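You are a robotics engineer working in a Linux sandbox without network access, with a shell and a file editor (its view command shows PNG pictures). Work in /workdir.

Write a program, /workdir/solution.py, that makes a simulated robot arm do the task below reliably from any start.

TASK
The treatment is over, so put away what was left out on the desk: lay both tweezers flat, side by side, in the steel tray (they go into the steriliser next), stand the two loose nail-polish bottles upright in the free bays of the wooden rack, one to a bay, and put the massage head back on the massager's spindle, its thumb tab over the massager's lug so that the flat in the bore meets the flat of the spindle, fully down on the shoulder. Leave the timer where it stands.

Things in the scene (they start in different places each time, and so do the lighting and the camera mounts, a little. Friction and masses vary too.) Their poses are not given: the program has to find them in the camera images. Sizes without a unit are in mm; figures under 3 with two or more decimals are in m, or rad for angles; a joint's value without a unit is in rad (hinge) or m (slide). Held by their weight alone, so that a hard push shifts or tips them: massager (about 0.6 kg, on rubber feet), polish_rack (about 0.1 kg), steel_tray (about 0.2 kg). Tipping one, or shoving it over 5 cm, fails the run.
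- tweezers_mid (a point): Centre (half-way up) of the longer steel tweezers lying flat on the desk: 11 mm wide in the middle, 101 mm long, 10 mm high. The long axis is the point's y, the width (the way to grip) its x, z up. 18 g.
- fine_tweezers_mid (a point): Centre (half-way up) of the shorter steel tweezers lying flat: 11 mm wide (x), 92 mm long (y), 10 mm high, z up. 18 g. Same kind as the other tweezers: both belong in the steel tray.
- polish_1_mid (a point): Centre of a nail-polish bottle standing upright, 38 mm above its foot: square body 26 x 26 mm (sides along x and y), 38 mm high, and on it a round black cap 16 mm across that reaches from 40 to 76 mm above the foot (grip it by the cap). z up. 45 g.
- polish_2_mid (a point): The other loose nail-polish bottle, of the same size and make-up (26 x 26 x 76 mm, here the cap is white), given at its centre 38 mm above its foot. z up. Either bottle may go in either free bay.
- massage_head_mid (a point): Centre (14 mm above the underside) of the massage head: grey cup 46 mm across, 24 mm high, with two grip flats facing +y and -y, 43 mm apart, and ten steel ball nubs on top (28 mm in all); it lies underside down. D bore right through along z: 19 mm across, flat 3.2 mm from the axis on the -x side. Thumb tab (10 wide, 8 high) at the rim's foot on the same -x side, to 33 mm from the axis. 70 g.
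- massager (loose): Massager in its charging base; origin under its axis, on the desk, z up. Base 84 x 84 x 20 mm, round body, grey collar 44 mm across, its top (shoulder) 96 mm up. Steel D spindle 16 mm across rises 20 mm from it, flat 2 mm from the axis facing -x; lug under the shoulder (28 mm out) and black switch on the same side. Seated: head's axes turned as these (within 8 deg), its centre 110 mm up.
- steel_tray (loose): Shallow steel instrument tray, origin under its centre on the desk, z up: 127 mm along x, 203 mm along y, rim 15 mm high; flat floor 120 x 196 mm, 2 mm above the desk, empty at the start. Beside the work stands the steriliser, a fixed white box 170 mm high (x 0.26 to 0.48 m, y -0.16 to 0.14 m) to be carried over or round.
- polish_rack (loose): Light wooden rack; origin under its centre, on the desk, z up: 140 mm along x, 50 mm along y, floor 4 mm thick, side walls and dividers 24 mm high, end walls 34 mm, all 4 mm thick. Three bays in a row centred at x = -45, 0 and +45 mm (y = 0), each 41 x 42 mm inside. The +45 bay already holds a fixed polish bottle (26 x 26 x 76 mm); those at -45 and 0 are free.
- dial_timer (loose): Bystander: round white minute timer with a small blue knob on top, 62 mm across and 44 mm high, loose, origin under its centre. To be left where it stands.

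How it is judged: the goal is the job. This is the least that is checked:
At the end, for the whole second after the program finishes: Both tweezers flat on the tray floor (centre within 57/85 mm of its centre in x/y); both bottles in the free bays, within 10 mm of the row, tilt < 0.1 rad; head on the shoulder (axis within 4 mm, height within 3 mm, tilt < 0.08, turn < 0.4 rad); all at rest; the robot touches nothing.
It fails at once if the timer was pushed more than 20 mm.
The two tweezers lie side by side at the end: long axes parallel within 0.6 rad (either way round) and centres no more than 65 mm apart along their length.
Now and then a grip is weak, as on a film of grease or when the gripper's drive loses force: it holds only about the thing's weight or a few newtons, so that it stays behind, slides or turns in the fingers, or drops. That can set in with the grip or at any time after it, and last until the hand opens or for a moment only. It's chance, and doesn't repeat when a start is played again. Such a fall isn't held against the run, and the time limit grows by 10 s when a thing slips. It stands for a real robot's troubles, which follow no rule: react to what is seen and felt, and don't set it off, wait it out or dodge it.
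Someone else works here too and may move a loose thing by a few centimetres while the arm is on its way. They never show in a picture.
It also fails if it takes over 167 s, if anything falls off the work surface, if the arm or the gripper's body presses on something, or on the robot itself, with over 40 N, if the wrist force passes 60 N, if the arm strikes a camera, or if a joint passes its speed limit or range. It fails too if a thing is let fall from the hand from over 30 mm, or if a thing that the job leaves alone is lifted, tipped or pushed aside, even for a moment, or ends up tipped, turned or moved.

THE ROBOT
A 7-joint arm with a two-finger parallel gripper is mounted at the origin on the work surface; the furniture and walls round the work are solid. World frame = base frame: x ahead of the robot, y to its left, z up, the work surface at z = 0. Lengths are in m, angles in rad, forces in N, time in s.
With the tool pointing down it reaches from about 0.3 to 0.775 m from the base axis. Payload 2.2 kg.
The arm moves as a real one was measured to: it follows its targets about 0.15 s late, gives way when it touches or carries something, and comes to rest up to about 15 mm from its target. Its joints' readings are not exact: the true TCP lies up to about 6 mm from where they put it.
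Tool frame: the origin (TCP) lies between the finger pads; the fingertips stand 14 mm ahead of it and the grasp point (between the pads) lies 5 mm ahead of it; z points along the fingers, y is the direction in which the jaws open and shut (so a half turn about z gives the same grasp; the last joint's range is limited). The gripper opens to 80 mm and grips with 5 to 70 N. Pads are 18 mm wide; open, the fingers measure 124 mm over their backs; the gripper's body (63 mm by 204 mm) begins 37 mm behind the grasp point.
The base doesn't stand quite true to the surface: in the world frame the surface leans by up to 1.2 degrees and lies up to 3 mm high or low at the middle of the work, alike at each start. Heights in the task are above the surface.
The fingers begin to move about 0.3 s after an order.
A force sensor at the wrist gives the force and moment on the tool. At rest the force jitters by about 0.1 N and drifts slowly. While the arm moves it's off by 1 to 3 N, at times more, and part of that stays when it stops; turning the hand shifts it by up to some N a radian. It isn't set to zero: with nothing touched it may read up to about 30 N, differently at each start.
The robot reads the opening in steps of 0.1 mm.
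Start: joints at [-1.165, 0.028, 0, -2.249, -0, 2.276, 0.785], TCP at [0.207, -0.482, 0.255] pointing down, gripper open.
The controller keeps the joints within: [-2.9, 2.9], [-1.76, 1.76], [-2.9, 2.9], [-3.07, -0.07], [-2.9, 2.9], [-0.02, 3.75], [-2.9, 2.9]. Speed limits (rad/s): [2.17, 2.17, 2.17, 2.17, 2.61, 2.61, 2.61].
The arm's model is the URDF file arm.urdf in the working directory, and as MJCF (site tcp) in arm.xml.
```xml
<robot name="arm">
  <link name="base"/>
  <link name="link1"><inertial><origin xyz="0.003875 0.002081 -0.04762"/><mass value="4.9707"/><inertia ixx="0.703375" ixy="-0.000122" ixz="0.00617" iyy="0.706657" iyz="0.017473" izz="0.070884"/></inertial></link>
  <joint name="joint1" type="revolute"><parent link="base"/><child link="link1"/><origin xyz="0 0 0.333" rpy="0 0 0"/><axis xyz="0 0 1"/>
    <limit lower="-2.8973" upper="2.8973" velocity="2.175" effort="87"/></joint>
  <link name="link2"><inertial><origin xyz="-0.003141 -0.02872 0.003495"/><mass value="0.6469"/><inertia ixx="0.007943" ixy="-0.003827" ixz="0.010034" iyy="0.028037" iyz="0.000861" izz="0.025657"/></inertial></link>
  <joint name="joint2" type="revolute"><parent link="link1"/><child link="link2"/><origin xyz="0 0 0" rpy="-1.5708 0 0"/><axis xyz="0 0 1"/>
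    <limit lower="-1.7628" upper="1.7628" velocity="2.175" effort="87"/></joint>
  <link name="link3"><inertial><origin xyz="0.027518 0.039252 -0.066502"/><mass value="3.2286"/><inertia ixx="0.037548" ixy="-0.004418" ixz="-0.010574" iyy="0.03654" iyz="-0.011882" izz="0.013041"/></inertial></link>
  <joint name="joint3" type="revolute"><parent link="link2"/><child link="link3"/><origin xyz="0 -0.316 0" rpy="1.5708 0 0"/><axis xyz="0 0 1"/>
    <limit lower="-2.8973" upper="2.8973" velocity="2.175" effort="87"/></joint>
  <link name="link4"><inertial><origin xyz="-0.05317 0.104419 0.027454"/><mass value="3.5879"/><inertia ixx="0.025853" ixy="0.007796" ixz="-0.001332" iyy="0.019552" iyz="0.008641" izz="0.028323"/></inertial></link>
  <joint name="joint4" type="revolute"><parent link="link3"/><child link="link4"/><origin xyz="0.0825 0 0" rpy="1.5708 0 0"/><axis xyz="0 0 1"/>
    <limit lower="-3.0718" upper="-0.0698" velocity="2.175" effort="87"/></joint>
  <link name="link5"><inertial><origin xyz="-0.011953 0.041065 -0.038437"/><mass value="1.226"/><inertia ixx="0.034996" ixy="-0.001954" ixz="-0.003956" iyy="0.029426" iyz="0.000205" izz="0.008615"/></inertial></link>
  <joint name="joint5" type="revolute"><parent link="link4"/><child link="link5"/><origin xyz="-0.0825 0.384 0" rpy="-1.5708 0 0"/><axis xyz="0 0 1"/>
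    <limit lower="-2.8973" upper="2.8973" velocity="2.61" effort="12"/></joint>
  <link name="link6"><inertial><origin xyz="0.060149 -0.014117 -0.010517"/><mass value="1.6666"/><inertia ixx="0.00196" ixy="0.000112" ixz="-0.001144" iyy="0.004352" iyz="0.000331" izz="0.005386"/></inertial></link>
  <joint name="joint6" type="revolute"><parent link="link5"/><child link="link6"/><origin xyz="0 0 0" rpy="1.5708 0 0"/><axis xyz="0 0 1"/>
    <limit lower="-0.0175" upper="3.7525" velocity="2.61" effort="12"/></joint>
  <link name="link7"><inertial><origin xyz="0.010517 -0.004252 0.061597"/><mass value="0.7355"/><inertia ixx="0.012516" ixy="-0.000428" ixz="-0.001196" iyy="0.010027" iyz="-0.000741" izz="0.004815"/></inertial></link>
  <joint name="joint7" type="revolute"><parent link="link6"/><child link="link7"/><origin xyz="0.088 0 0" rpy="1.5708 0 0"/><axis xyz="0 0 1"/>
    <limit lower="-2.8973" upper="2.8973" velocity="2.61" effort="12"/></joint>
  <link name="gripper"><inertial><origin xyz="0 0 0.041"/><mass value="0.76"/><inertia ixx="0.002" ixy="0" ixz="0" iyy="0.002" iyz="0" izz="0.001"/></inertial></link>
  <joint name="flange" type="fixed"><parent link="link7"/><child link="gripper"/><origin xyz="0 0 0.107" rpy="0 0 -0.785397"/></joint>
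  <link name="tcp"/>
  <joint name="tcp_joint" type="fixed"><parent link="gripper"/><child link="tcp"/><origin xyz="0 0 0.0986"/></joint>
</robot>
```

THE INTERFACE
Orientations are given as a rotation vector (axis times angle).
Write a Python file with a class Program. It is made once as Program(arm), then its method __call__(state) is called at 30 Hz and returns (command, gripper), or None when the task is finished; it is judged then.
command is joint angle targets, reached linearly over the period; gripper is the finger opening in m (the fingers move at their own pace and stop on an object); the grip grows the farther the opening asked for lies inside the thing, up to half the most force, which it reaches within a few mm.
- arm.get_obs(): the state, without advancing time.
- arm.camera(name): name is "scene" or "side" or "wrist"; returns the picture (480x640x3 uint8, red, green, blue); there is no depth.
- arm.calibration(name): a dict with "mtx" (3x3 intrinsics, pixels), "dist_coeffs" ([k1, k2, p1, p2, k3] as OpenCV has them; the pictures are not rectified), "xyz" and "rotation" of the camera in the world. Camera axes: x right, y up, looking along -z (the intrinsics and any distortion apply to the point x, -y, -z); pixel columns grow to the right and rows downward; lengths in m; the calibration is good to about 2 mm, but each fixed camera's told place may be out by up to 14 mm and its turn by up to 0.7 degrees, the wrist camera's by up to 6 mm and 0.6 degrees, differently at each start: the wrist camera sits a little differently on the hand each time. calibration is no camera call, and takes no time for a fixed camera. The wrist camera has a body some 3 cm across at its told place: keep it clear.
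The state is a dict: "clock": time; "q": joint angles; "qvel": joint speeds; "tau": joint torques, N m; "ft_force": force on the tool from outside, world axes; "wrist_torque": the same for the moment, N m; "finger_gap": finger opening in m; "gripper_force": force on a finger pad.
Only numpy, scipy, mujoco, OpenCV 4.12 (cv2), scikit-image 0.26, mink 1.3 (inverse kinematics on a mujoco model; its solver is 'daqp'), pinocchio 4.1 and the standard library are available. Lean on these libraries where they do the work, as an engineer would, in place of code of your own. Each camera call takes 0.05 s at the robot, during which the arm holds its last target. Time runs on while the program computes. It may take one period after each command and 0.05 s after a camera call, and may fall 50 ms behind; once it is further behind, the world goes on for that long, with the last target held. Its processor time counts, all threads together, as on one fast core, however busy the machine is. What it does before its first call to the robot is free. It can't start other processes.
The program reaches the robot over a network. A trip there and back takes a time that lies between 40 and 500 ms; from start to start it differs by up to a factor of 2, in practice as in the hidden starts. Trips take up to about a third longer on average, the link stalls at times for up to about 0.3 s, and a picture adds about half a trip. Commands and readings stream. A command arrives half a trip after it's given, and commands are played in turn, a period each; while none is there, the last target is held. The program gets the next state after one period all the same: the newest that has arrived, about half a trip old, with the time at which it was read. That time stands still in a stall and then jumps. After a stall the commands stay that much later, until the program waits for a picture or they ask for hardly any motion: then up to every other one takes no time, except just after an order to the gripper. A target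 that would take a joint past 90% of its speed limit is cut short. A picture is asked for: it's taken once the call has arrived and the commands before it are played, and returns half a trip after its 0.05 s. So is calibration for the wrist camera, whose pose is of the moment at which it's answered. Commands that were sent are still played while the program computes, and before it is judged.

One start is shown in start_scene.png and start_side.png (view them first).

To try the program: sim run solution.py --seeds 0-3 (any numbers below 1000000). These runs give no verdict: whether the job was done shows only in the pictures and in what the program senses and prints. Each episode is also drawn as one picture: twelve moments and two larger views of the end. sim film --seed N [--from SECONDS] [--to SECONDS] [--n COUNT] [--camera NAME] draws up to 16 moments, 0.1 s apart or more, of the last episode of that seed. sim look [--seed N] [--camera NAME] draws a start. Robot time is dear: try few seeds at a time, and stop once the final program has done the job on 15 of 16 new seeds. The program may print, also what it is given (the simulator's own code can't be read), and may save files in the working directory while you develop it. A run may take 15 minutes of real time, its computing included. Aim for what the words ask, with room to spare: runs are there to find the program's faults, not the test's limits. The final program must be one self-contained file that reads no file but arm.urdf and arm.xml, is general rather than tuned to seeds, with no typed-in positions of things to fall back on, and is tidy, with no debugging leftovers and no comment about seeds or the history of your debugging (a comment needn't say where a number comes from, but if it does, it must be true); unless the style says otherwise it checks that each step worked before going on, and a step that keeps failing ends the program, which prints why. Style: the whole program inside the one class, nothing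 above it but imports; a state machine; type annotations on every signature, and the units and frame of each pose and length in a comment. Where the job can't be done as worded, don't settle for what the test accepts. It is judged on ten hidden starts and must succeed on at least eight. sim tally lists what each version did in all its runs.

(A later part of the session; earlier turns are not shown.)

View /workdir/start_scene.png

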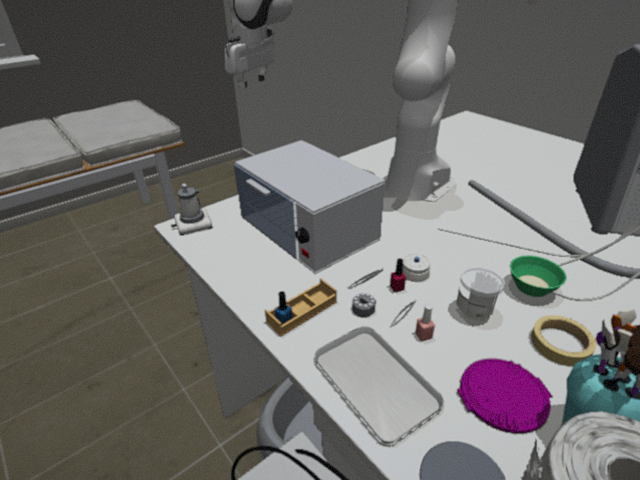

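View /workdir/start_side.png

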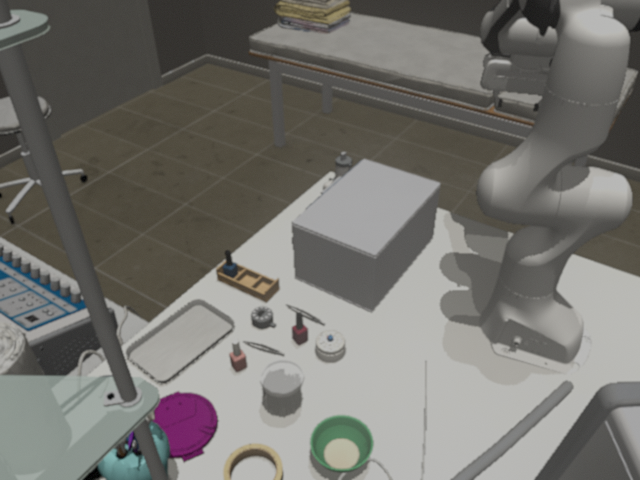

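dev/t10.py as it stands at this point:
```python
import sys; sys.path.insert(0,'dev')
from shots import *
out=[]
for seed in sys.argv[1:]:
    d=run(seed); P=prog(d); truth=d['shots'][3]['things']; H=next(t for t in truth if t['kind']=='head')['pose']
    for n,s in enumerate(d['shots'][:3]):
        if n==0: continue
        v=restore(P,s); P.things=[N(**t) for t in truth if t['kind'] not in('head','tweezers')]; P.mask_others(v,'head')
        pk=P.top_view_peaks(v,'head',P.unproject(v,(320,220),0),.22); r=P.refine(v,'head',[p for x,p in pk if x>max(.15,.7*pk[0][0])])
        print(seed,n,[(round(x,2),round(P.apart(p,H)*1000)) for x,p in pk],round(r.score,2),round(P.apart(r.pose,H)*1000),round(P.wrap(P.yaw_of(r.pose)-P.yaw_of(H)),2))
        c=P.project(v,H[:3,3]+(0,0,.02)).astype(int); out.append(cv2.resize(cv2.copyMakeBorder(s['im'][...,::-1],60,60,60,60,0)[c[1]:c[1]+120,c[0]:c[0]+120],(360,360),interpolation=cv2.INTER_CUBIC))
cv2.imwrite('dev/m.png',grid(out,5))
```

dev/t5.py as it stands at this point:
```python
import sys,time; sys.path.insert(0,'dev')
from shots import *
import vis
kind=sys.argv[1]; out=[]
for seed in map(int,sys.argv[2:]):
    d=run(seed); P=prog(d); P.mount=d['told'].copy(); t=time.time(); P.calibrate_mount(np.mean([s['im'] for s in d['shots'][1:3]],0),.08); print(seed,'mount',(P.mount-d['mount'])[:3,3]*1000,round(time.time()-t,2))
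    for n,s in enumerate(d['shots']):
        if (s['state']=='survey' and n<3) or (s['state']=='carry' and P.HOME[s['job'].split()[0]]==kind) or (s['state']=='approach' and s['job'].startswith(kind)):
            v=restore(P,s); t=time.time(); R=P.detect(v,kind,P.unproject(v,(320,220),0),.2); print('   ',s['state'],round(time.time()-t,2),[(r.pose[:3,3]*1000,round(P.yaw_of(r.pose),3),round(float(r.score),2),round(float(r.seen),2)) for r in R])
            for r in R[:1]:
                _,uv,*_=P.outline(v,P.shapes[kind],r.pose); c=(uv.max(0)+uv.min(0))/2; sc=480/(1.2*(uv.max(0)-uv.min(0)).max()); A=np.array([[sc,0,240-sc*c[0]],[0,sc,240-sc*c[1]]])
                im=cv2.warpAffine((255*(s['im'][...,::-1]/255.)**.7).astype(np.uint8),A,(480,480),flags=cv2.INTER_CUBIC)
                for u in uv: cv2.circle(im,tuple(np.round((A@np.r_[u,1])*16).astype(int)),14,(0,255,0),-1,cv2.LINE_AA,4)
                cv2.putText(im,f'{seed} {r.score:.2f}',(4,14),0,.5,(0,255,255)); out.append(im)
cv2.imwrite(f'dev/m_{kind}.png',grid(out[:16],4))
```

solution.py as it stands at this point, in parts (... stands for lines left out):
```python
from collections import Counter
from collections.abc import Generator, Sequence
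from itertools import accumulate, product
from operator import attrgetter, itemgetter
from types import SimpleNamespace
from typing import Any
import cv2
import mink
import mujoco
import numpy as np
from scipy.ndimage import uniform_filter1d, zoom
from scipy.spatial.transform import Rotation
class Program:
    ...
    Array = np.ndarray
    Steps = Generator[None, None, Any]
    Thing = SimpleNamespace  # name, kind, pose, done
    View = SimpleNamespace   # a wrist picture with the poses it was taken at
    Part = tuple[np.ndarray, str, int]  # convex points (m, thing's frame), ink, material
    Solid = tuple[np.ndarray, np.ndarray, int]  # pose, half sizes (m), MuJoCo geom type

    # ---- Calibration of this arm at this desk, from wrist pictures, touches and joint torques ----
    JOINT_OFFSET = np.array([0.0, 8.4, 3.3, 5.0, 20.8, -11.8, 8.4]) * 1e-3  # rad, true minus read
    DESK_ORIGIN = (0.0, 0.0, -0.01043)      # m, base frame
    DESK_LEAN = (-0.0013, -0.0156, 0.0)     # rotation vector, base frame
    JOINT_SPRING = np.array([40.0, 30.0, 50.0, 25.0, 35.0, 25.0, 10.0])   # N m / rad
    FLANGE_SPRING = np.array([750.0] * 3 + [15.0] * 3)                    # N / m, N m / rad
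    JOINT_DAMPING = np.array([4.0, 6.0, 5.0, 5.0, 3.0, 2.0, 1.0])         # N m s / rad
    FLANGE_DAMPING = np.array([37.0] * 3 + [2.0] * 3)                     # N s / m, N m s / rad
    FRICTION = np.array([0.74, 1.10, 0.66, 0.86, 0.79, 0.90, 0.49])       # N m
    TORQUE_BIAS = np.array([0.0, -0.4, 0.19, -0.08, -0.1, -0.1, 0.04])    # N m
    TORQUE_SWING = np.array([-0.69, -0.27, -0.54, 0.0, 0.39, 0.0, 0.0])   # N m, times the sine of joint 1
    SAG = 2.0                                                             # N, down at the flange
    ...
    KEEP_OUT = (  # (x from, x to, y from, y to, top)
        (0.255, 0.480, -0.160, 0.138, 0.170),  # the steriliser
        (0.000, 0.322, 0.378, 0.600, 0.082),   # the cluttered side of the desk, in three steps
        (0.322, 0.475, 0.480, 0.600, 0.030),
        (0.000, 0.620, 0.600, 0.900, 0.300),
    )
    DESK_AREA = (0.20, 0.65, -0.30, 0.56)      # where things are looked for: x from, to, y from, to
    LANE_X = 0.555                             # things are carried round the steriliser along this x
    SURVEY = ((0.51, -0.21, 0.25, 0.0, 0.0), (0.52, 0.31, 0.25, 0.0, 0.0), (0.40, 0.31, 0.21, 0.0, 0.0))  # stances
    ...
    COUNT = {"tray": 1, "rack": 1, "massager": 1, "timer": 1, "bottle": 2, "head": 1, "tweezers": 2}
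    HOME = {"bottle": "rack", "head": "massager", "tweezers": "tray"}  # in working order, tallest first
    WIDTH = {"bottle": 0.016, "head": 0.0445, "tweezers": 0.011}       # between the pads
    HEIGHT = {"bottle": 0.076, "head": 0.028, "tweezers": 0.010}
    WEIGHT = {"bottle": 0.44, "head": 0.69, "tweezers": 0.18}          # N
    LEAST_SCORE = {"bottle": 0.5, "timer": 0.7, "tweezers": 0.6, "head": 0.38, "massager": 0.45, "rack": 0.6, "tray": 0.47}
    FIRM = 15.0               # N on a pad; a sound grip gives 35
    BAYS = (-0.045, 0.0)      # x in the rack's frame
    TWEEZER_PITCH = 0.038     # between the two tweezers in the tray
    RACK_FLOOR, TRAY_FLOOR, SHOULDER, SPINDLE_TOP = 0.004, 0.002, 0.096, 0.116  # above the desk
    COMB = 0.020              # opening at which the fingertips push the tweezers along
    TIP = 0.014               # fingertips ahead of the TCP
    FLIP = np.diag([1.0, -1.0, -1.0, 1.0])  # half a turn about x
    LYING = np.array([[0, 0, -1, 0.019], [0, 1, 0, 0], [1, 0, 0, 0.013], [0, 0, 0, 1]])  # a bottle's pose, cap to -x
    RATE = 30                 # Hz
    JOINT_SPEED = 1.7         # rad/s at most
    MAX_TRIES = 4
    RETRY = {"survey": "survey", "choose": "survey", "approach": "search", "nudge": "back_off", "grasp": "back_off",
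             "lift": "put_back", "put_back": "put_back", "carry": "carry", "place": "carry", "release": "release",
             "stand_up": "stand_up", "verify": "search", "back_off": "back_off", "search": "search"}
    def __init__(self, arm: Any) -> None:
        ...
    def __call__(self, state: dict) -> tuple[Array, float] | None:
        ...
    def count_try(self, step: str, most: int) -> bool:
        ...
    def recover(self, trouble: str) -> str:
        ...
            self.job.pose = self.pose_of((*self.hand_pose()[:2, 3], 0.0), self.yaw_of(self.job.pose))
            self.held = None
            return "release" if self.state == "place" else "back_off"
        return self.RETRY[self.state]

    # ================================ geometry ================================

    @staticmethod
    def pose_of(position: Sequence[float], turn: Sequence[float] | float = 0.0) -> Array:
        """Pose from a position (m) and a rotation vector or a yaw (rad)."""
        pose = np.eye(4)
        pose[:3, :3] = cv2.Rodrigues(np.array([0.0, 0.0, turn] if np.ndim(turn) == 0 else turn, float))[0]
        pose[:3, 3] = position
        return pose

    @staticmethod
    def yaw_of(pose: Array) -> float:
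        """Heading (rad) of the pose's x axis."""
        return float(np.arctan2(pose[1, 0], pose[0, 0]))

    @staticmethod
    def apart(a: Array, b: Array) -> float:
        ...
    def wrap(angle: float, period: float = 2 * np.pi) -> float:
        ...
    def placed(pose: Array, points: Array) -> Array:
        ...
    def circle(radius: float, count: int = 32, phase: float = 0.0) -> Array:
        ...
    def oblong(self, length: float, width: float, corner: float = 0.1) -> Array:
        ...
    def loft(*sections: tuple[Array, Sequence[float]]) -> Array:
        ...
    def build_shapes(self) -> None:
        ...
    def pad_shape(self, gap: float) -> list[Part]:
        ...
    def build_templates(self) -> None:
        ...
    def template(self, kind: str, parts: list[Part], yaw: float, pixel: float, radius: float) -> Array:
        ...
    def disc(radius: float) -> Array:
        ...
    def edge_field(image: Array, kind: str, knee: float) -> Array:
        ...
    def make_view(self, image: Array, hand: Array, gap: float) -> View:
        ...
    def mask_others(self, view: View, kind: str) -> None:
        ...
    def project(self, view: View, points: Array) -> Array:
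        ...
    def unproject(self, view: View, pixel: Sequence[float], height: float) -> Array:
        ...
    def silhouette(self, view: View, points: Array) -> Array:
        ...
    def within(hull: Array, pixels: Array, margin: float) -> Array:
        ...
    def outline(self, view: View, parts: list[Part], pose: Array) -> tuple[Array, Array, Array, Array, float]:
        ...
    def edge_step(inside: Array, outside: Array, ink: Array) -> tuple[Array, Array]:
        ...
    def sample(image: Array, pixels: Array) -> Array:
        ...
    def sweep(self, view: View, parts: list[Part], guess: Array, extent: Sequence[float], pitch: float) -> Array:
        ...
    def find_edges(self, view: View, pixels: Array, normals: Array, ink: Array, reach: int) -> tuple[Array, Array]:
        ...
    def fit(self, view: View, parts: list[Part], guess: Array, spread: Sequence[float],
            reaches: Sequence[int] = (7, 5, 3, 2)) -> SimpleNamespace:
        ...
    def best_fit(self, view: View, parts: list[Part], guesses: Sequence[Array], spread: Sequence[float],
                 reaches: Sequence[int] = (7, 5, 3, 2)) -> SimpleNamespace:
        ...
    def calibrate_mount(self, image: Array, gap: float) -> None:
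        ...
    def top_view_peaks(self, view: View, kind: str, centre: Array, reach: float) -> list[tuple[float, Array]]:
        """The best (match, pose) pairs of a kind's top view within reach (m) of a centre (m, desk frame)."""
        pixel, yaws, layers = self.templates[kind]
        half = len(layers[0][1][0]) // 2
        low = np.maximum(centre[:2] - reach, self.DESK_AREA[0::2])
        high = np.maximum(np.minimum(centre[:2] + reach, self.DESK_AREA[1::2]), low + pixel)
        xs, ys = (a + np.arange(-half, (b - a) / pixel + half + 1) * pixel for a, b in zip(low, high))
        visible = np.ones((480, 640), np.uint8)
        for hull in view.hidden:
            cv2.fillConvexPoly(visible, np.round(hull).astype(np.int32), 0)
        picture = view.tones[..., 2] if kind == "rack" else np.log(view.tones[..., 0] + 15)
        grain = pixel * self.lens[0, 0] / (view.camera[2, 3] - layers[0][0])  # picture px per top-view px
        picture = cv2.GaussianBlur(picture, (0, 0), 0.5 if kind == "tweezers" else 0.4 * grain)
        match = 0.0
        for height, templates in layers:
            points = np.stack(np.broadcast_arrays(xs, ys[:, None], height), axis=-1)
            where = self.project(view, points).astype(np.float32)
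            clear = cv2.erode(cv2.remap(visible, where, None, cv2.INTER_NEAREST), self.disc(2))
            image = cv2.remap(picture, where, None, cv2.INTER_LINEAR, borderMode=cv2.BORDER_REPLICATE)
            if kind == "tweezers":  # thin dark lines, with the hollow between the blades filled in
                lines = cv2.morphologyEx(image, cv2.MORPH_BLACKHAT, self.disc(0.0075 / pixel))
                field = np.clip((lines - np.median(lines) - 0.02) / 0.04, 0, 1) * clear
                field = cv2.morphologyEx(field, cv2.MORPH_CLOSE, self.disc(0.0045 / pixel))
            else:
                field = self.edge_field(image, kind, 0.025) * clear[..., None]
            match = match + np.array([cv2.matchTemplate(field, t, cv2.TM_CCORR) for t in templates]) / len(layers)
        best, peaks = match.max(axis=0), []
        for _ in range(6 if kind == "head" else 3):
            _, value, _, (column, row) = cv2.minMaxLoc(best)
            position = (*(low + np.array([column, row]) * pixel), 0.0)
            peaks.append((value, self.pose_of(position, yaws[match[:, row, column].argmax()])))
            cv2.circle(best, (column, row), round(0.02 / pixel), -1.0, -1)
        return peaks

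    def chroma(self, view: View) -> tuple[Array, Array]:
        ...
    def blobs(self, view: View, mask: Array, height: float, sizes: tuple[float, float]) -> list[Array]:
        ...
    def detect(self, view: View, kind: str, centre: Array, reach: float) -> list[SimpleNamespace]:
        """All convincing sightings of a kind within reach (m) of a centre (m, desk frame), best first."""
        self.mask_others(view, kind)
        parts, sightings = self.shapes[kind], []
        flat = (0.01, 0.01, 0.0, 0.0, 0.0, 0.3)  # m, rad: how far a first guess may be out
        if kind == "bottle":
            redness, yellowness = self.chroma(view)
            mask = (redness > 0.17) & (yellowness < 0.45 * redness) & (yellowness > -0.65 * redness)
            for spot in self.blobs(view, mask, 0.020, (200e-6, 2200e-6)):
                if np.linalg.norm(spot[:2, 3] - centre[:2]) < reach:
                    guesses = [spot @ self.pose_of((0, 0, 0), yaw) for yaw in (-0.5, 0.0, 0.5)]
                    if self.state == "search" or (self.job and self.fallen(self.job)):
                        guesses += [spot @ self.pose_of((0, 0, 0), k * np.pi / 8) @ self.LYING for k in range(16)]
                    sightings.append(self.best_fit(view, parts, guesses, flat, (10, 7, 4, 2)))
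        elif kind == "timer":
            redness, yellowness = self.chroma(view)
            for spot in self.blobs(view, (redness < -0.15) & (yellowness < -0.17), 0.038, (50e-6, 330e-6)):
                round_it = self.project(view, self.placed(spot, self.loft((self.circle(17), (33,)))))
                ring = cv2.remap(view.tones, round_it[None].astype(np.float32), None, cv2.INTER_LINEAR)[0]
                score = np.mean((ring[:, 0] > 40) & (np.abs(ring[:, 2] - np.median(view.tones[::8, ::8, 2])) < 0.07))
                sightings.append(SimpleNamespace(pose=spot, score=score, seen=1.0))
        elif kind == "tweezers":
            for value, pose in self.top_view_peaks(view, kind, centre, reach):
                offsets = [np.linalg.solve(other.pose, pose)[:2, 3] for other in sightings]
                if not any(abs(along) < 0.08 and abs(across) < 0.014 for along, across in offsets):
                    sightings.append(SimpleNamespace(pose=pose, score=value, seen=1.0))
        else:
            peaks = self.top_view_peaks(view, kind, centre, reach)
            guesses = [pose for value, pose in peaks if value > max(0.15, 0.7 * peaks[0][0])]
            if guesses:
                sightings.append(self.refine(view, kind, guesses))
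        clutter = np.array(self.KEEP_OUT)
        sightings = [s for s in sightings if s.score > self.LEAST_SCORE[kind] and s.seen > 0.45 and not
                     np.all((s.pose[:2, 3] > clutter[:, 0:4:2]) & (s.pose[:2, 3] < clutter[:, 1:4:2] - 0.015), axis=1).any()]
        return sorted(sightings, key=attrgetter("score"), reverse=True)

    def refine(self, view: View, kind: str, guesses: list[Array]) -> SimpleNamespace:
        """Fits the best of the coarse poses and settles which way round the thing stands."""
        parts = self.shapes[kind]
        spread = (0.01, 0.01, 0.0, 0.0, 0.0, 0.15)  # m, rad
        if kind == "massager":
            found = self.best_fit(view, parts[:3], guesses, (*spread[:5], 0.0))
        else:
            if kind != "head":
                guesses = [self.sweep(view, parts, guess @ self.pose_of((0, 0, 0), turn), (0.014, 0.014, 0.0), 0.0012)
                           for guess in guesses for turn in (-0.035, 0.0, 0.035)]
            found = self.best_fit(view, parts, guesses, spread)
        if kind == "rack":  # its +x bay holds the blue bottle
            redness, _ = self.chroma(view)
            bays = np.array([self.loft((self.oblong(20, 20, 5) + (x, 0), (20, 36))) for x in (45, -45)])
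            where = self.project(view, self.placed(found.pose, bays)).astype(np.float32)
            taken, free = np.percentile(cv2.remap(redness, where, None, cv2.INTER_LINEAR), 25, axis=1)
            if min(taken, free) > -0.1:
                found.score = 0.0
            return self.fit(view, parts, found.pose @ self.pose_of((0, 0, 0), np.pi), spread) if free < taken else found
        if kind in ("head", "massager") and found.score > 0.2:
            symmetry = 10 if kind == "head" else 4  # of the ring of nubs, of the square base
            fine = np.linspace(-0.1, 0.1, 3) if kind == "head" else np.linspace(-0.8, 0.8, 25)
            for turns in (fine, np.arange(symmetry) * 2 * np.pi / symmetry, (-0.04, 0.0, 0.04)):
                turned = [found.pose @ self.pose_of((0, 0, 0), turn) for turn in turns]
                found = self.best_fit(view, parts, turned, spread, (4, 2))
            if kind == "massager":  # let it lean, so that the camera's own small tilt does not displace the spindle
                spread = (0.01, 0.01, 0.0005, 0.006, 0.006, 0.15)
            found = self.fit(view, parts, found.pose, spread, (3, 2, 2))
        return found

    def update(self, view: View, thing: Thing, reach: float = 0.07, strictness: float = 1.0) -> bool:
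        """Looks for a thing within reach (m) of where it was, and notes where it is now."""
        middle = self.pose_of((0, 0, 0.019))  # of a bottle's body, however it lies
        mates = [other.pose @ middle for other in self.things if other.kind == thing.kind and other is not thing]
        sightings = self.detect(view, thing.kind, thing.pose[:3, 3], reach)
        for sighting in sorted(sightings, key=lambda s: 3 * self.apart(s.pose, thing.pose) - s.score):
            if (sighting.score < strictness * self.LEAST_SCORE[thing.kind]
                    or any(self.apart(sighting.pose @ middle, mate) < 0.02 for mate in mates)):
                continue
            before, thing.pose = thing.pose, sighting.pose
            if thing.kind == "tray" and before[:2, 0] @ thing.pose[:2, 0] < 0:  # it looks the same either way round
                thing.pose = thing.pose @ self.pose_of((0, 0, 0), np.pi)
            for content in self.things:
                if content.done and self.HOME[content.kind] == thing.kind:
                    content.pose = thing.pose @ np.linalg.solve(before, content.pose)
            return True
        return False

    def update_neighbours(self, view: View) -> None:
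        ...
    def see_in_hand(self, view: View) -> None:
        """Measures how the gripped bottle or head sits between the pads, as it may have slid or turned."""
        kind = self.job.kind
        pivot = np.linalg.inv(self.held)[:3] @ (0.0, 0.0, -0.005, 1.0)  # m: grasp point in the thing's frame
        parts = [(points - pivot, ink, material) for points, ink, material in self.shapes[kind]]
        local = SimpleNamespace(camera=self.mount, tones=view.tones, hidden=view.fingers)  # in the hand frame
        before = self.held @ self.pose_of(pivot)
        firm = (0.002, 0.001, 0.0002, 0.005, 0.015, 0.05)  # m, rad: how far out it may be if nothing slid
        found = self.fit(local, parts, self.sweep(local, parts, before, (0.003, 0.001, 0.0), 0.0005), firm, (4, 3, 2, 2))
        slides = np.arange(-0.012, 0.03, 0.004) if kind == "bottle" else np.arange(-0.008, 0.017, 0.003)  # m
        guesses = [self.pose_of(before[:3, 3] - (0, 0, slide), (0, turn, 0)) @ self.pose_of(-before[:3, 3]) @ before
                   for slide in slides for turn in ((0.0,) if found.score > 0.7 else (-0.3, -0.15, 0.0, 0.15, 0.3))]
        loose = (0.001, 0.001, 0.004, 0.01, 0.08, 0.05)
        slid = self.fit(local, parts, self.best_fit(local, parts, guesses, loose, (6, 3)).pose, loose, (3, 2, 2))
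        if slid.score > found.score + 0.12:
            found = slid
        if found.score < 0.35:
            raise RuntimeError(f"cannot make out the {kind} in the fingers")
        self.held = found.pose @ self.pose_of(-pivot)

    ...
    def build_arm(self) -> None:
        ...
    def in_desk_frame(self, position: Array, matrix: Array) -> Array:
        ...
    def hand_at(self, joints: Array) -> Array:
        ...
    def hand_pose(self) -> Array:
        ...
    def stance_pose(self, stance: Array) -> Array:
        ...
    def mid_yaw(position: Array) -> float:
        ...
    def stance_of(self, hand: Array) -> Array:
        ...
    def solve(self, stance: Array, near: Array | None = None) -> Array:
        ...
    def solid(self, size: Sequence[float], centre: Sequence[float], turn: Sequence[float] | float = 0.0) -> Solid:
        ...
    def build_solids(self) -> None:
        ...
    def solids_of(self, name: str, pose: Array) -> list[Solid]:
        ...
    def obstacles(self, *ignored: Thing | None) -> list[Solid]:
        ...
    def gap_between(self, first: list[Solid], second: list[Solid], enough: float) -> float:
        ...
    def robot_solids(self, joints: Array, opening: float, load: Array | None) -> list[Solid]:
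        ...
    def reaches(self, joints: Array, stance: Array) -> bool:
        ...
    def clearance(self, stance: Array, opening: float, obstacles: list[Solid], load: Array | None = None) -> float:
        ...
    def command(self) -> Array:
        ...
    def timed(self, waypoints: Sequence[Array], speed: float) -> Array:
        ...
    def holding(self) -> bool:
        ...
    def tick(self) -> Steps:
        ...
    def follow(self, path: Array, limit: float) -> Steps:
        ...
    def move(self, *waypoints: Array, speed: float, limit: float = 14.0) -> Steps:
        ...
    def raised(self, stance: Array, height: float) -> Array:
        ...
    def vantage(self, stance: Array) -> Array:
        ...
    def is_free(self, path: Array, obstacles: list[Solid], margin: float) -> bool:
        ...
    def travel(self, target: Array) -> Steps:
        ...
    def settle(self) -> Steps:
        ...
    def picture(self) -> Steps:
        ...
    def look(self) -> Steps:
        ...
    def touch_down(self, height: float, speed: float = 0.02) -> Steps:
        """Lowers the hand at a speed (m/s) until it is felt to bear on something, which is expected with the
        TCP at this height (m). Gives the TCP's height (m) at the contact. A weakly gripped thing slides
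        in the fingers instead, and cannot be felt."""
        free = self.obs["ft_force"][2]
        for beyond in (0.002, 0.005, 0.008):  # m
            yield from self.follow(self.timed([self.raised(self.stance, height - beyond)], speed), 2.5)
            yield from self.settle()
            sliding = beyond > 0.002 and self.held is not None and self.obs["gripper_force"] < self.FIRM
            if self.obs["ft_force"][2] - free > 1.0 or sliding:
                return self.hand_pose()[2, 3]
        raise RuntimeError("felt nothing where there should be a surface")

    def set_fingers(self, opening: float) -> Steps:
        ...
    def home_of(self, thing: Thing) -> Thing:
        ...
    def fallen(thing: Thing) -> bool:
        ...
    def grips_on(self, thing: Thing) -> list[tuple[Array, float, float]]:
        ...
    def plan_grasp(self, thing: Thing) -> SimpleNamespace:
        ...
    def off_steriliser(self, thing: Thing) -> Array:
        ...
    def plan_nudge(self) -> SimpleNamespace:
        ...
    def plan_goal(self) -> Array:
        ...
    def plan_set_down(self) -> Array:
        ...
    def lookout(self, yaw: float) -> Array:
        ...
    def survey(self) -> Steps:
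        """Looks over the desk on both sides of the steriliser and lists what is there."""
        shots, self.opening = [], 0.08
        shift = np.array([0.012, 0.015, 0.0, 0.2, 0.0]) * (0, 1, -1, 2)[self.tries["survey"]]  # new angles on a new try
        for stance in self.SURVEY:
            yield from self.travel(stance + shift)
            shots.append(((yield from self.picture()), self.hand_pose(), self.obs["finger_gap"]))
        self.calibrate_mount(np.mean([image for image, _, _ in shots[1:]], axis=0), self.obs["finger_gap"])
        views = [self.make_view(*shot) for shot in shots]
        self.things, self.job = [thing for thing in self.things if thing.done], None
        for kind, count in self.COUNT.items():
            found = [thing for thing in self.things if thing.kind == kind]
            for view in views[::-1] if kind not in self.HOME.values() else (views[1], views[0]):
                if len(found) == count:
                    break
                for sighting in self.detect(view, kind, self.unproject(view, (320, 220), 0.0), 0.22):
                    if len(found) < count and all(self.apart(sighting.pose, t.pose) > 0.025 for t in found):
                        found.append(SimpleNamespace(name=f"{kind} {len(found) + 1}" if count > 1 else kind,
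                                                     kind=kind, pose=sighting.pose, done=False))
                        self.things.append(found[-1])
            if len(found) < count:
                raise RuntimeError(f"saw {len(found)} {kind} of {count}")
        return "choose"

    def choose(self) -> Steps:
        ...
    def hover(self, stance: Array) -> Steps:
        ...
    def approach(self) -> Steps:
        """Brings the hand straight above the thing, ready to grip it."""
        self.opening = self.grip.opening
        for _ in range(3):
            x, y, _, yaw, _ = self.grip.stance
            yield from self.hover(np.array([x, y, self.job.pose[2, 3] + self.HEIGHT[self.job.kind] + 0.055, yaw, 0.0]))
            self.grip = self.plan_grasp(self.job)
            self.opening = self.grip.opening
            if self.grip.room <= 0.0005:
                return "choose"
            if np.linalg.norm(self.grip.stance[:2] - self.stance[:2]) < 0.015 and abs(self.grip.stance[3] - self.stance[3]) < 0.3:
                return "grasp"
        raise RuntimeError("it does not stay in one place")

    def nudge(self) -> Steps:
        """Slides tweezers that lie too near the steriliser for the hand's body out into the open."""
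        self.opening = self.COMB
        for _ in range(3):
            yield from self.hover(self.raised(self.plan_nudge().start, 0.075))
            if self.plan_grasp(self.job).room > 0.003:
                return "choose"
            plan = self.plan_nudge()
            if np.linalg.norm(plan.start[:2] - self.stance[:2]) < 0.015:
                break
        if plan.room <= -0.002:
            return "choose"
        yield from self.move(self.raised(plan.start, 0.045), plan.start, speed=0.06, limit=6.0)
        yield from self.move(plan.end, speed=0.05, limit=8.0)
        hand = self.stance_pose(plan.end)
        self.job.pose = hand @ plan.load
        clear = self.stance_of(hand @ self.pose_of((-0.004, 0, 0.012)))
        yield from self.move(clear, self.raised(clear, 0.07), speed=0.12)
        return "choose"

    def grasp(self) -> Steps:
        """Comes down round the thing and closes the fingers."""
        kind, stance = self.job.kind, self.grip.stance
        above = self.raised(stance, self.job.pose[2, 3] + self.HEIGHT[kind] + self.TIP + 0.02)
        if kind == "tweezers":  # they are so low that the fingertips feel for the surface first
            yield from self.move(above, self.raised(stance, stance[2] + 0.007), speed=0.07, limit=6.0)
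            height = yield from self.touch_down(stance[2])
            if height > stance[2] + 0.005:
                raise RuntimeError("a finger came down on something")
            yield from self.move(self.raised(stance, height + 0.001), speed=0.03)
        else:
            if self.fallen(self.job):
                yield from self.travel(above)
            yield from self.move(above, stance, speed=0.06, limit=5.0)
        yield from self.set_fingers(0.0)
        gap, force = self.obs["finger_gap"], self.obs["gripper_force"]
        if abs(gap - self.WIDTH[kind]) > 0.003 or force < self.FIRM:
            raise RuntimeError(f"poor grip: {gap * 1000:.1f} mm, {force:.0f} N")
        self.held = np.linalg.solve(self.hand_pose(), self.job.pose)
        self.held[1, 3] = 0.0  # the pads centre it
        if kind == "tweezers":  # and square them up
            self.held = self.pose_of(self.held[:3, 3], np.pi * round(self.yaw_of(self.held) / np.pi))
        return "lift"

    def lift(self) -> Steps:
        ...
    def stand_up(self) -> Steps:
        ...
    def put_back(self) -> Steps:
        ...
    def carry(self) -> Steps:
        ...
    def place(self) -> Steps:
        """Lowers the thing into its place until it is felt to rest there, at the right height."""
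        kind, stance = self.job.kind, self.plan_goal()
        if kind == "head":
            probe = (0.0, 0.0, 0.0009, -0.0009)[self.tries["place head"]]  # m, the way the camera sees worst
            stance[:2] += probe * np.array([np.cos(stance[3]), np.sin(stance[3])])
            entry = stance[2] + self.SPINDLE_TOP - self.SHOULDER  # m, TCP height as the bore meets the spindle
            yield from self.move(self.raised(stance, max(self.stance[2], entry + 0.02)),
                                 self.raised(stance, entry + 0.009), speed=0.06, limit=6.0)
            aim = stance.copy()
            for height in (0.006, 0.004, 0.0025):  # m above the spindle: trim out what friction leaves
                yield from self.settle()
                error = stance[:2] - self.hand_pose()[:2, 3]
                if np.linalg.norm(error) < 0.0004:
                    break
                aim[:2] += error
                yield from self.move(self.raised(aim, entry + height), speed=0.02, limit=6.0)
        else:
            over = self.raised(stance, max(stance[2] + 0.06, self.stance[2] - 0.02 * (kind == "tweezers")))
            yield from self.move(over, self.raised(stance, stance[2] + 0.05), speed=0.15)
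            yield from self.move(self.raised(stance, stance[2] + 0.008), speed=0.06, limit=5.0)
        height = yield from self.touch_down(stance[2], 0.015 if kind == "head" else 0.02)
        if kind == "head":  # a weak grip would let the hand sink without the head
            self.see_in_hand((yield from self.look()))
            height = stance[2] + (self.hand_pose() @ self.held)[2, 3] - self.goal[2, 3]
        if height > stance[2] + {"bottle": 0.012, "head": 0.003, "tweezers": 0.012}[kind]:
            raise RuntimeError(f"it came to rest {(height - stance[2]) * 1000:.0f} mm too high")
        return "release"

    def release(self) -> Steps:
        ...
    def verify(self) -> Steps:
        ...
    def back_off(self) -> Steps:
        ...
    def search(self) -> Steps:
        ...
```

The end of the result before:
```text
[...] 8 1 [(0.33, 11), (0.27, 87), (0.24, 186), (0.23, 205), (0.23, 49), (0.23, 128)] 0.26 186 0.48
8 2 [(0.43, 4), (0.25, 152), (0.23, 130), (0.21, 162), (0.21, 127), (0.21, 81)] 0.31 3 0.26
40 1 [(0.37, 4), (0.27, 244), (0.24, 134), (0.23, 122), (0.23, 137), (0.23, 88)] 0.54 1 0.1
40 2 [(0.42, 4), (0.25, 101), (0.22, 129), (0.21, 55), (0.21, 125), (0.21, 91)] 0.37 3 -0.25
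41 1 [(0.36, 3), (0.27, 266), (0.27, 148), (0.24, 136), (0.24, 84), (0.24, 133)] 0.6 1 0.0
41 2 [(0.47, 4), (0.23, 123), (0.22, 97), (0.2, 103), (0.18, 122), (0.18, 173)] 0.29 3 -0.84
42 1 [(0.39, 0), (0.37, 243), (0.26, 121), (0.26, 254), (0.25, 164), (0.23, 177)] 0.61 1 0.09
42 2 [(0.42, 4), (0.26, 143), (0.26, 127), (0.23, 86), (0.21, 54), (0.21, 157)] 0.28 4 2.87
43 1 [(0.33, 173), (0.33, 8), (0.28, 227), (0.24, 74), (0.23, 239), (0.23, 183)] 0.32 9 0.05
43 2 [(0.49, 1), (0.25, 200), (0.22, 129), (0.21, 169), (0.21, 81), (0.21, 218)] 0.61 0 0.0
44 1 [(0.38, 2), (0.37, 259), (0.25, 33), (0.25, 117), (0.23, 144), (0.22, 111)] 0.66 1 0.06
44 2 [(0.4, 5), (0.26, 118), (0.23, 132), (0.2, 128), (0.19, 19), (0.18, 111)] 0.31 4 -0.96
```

```bash
cd /workdir && python - <<'E'
s=open('solution.py').read()
def rep(a,b,n=1):
    global s
    assert s.count(a)==n,(a,s.count(a)); s=s.replace(a,b)
rep('''            if kind != "head":
                guesses = [self.sweep(view, parts, guess @ self.pose_of((0, 0, 0), turn), (0.014, 0.014, 0.0), 0.0012)
                           for guess in guesses for turn in (-0.035, 0.0, 0.035)]
''','''            turns = np.arange(4) * np.pi / 20 if kind == "head" else (-0.035, 0.0, 0.035)
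            guesses = [self.sweep(view, parts, guess @ self.pose_of((0, 0, 0), turn), (0.014, 0.014, 0.0), 0.0012)
                       for guess in guesses for turn in turns]
''')
rep('''        for _ in range(6 if kind == "head" else 3):''','''        for _ in range(3):''')
open('solution.py','w').write(s)
E
export OMP_NUM_THREADS=1; python dev/t10.py 0 5 6 7 8 40 41 42 43 44; python dev/t5.py head 0 5 6 7 8 40 41 42 43 44 | grep -v mount | sed 's/array//'
```

```text
0 1 [(0.38, 1), (0.33, 262), (0.25, 92)] 0.7 0 -0.01
0 2 [(0.39, 6), (0.26, 82), (0.24, 131)] 0.66 0 0.0
5 1 [(0.46, 4), (0.31, 237), (0.26, 208)] 0.53 0 0.0
5 2 [(0.46, 1), (0.27, 210), (0.23, 142)] 0.6 0 0.21
6 1 [(0.44, 1), (0.24, 120), (0.24, 147)] 0.68 0 0.03
6 2 [(0.56, 1), (0.25, 208), (0.24, 205)] 0.61 0 0.0
7 1 [(0.54, 0), (0.39, 161), (0.26, 186)] 0.88 1 -0.01
7 2 [(0.57, 1), (0.26, 195), (0.25, 131)] 0.69 0 0.0
8 1 [(0.33, 11), (0.27, 87), (0.24, 186)] 0.64 1 -0.04
8 2 [(0.43, 4), (0.25, 152), (0.23, 130)] 0.65 0 0.01
40 1 [(0.37, 4), (0.27, 244), (0.24, 134)] 0.55 1 0.08
40 2 [(0.42, 4), (0.25, 101), (0.22, 129)] 0.57 0 -0.0
41 1 [(0.36, 3), (0.27, 266), (0.27, 148)] 0.6 1 0.0
41 2 [(0.47, 4), (0.23, 123), (0.22, 97)] 0.69 0 0.0
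42 1 [(0.39, 0), (0.37, 243), (0.26, 121)] 0.61 1 0.09
42 2 [(0.42, 4), (0.26, 143), (0.26, 127)] 0.58 0 0.0
43 1 [(0.33, 173), (0.33, 8), (0.28, 227)] 0.5 0 0.18
43 2 [(0.49, 1), (0.25, 200), (0.22, 129)] 0.61 0 0.17
44 1 [(0.38, 2), (0.37, 259), (0.25, 33)] 0.66 1 0.06
44 2 [(0.4, 5), (0.26, 118), (0.23, 132)] 0.67 0 -0.0
    survey 0.17 []
    survey 0.33 [(([349.39, 274.17,  -0.  ]), 0.111, 0.69, 1.0)]
    survey 0.27 [(([349.54, 274.3 ,  -0.  ]), 0.121, 0.65, 1.0)]
    approach 0.31 [(([350.11, 274.57,  -0.  ]), 0.123, 0.64, 1.0)]
    survey 0.39 []
    survey 0.27 [(([451.42, 269.17,  -0.  ]), 0.063, 0.53, 1.0)]
    survey 0.29 [(([451.62, 269.05,  -0.  ]), 0.278, 0.6, 1.0)]
    approach 0.32 [(([451.82, 268.93,  -0.  ]), 0.166, 0.68, 1.0)]
    survey 0.34 []
    survey 0.28 [(([445.36, 267.62,  -0.  ]), 0.232, 0.68, 1.0)]
    survey 0.29 [(([445.72, 267.79,  -0.  ]), 0.199, 0.61, 1.0)]
    approach 0.32 [(([446.25, 267.49,  -0.  ]), 0.248, 0.71, 1.0)]
    survey 0.31 []
    survey 0.27 [(([444.53, 270.81,  -0.  ]), -0.454, 0.88, 1.0)]
    survey 0.29 [(([445.11, 271.76,   0.  ]), -0.441, 0.69, 1.0)]
    approach 0.34 [(([445.74, 271.93,  -0.  ]), -0.45, 0.75, 1.0)]
    survey 0.35 []
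    survey 0.35 [(([349.22, 269.72,  -0.  ]), -0.497, 0.64, 1.0)]
    survey 0.3 [(([349.71, 269.93,  -0.  ]), -0.455, 0.65, 1.0)]
    approach 0.34 [(([350.3 , 270.19,  -0.  ]), -0.481, 0.8, 1.0)]
    survey 0.23 []
    survey 0.33 [(([397.03, 392.74,  -0.  ]), -0.13, 0.55, 1.0)]
    survey 0.28 [(([397.67, 392.76,  -0.  ]), -0.208, 0.56, 1.0)]
    approach 0.31 [(([398.73, 392.5 ,  -0.  ]), -0.117, 0.79, 1.0)]
    survey 0.34 []
    survey 0.41 [(([394.43, 396.02,  -0.  ]), 0.436, 0.6, 1.0)]
    survey 0.3 [(([395.35, 396.17,  -0.  ]), 0.434, 0.68, 1.0)]
    approach 0.33 [(([396.63, 396.68,  -0.  ]), 0.434, 0.67, 1.0)]
    survey 0.41 []
    survey 0.35 [(([355.14, 276.46,  -0.  ]), 0.286, 0.61, 1.0)]
    survey 0.29 [(([354.5 , 277.14,  -0.  ]), 0.374, 0.57, 1.0)]
    approach 0.38 [(([353.75, 277.37,  -0.  ]), 0.284, 0.68, 1.0)]
    survey 0.26 []
    survey 0.41 [(([439.12, 267.42,   0.  ]), 0.603, 0.5, 1.0)]
    survey 0.29 [(([439.13, 267.34,  -0.  ]), 0.422, 0.61, 1.0)]
    approach 0.32 [(([438.63, 267.58,  -0.  ]), 0.508, 0.7, 1.0)]
    survey 0.28 []
    survey 0.34 [(([404.16, 390.65,  -0.  ]), -0.232, 0.66, 1.0)]
    survey 0.29 [(([405.13, 390.47,   0.  ]), -0.29, 0.67, 1.0)]
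    approach 0.4 [(([406.6 , 391.25,  -0.  ]), -0.31, 0.65, 1.0)]
```

```bash
cd /workdir && python - <<'E'
s=open('solution.py').read()
def rep(a,b,n=1):
    global s
    assert s.count(a)==n,(a,s.count(a)); s=s.replace(a,b)

# ---- behaviour ----
rep('''        found = self.fit(local, parts, self.sweep(local, parts, before, (0.003, 0.001, 0.0), 0.0005), firm, (4, 3, 2, 2))
        slides = np.arange(-0.012, 0.03, 0.004) if kind == "bottle" else np.arange(-0.008, 0.017, 0.003)  # m
''','''        guesses = [self.sweep(local, parts, self.turned(before, turn), (0.003, 0.001, 0.0), 0.0005)
                   for turn in (0.0, -0.1, 0.1)]
        found = self.best_fit(local, parts, guesses, firm, (4, 3, 2, 2))
        slides = np.arange(-0.012, 0.03, 0.004) if kind == "bottle" else np.arange(-0.011, 0.017, 0.003)  # m, down
''')
rep('''        """Lowers the hand at a speed (m/s) until it is felt to bear on something, which is expected with the
        TCP at this height (m). Gives the TCP's height (m) at the contact. A weakly gripped thing slides
        in the fingers instead, and cannot be felt."""
        free = self.obs["ft_force"][2]
        for beyond in (0.002, 0.005, 0.008):  # m
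            yield from self.follow(self.timed([self.raised(self.stance, height - beyond)], speed), 2.5)
            yield from self.settle()
            sliding = beyond > 0.002 and self.held is not None and self.obs["gripper_force"] < self.FIRM
            if self.obs["ft_force"][2] - free > 1.0 or sliding:
                return self.hand_pose()[2, 3]
        raise RuntimeError("felt nothing where there should be a surface")
''','''        """Lowers the hand at a speed (m/s) onto a surface that is expected with the TCP at this height (m).
        Gives whether it was felt; a weakly gripped thing slides in the fingers instead."""
        free = self.obs["ft_force"][2]  # N
        for beyond in (0.002, 0.005, 0.008):  # m
            yield from self.follow(self.timed([self.raised(self.stance, height - beyond)], speed), 2.5)
            yield from self.settle()
            if self.obs["ft_force"][2] - free > 1.0:
                return True
            if beyond > 0.002 and self.held is not None and self.obs["gripper_force"] < self.FIRM:
                break
        return False
''')
rep('''            height = yield from self.touch_down(stance[2])
            if height > stance[2] + 0.005:
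                raise RuntimeError("a finger came down on something")
''','''            felt = yield from self.touch_down(stance[2])
            height = self.hand_pose()[2, 3]  # m
            if not felt or height > stance[2] + 0.005:
                raise RuntimeError("the fingertips did not meet the surface where it should be")
''')
rep('''        height = yield from self.touch_down(stance[2], 0.015 if kind == "head" else 0.02)
        if kind == "head":  # a weak grip would let the hand sink without the head
            self.see_in_hand((yield from self.look()))
            height = stance[2] + (self.hand_pose() @ self.held)[2, 3] - self.goal[2, 3]
        if height > stance[2] + {"bottle": 0.012, "head": 0.003, "tweezers": 0.012}[kind]:
            raise RuntimeError(f"it came to rest {(height - stance[2]) * 1000:.0f} mm too high")
''','''        felt = yield from self.touch_down(stance[2], 0.015 if kind == "head" else 0.02)
        if kind == "head" or (kind == "bottle" and not felt):  # a weak grip lets the hand sink without the thing
            self.see_in_hand((yield from self.look()))
        error = (self.hand_pose() @ self.held)[2, 3] - self.goal[2, 3]  # m, up
        if not -0.006 < error < (0.003 if kind == "head" else 0.012):
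            raise RuntimeError(f"it came to rest {error * 1000:+.0f} mm from the right height")
''')
rep('''        self.things, self.job = [thing for thing in self.things if thing.done], None
''','''        in_use = {self.HOME[thing.kind] for thing in self.things if thing.done}
        self.things, self.job = [thing for thing in self.things if thing.done or thing.kind in in_use], None
''')

# ---- tidying ----
rep('''    @staticmethod
    def yaw_of(''','''    def turned(self, pose: Array, yaw: float) -> Array:
        """The pose turned about its own z axis (rad)."""
        return pose @ self.pose_of((0, 0, 0), yaw)

    @staticmethod
    def yaw_of(''')
import re
rep('[spot @ self.pose_of((0, 0, 0), yaw) for','[self.turned(spot, yaw) for')
rep('spot @ self.pose_of((0, 0, 0), k * np.pi / 8) @','self.turned(spot, k * np.pi / 8) @')
rep('guess @ self.pose_of((0, 0, 0), turn)','self.turned(guess, turn)')
rep('''            return self.fit(view, parts, found.pose @ self.pose_of((0, 0, 0), np.pi), spread) if free < taken else found''',
'''            elif free < taken:
                found = self.fit(view, parts, self.turned(found.pose, np.pi), spread)''')
rep('''                turned = [found.pose @ self.pose_of((0, 0, 0), turn) for turn in turns]
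                found = self.best_fit(view, parts, turned, spread, (4, 2))''','''                found = self.best_fit(view, parts, [self.turned(found.pose, turn) for turn in turns], spread, (4, 2))''')
rep('thing.pose = thing.pose @ self.pose_of((0, 0, 0), np.pi)','thing.pose = self.turned(thing.pose, np.pi)')
rep('# ---- Calibration of this arm at this desk, from wrist pictures, touches and joint torques ----','# ---- This arm at this desk ----')
open('solution.py','w').write(s)
E
awk 'length>120{print FILENAME":"FNR": "length}' solution.py | wc -l; cat -n solution.py | awk 'length>127'; python -m pyflakes solution.py 2>&1 | head
```

```text
15
    69	    LEAST_SCORE = {"bottle": 0.5, "timer": 0.7, "tweezers": 0.6, "head": 0.38, "massager": 0.45, "rack": 0.6, "tray": 0.47}
   127	            if self.state in ("approach", "nudge") and not self.count_try(f"get at {self.job.name}", 2 * self.MAX_TRIES):
   211	        bore, spindle, spindle_top = (np.maximum(circle(r), (-flat, -r)) for r, flat in ((9.5, 3.2), (7.9, 2), (6.2, 2)))
   454	        pads = self.fit(view, parts, self.sweep(view, parts, np.eye(4), [0.0081] * 3, 0.0008), [0.005] * 6, (6, 4, 3, 2, 2))
   548	                     np.all((s.pose[:2, 3] > clutter[:, 0:4:2]) & (s.pose[:2, 3] < clutter[:, 1:4:2] - 0.015), axis=1).any()]
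   683	            step = mink.solve_ik(self.configuration, [self.tcp_task, self.elbow_task], 1.0, "daqp", 1e-6, limits=self.limits)
   750	        local = [self.solid((63, 204, 67), (0, 0, 65.5)), self.solid((36, 36), self.mount[:3, 3] * 1000)]  # mm, hand frame
   818	        joints = np.array(list(accumulate(path, lambda near, stance: self.solve(stance, near), initial=self.joints))[1:])
   852	        while stance[2] < 0.26 and self.clearance(stance, max(self.opening, self.obs["finger_gap"]), obstacles, self.held) < 0.011:
  1006	            room = min(self.clearance(start, self.COMB, everything), self.clearance((start + end) / 2, self.COMB, others),
  1023	            x, y = (mates[0] - (np.copysign(self.TWEEZER_PITCH, mates[0][0]), 0)) if mates else (self.TWEEZER_PITCH / 2, 0)
  1030	            options.append((min(room, 0.008) - 0.001 * abs(stance[3] - self.stance[3]) - 0.015 * abs(turn), stance, goal))
  1053	        return self.vantage(np.array([*(home.pose[:2, 3] - back * np.array([np.cos(yaw), np.sin(yaw)])), height, yaw, 0.0]))
  1122	            if np.linalg.norm(self.grip.stance[:2] - self.stance[:2]) < 0.015 and abs(self.grip.stance[3] - self.stance[3]) < 0.3:
  1282	        yield from self.move(self.raised(self.stance, max(self.stance[2], self.HEIGHT[self.job.kind] + 0.055)), speed=0.12)
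```

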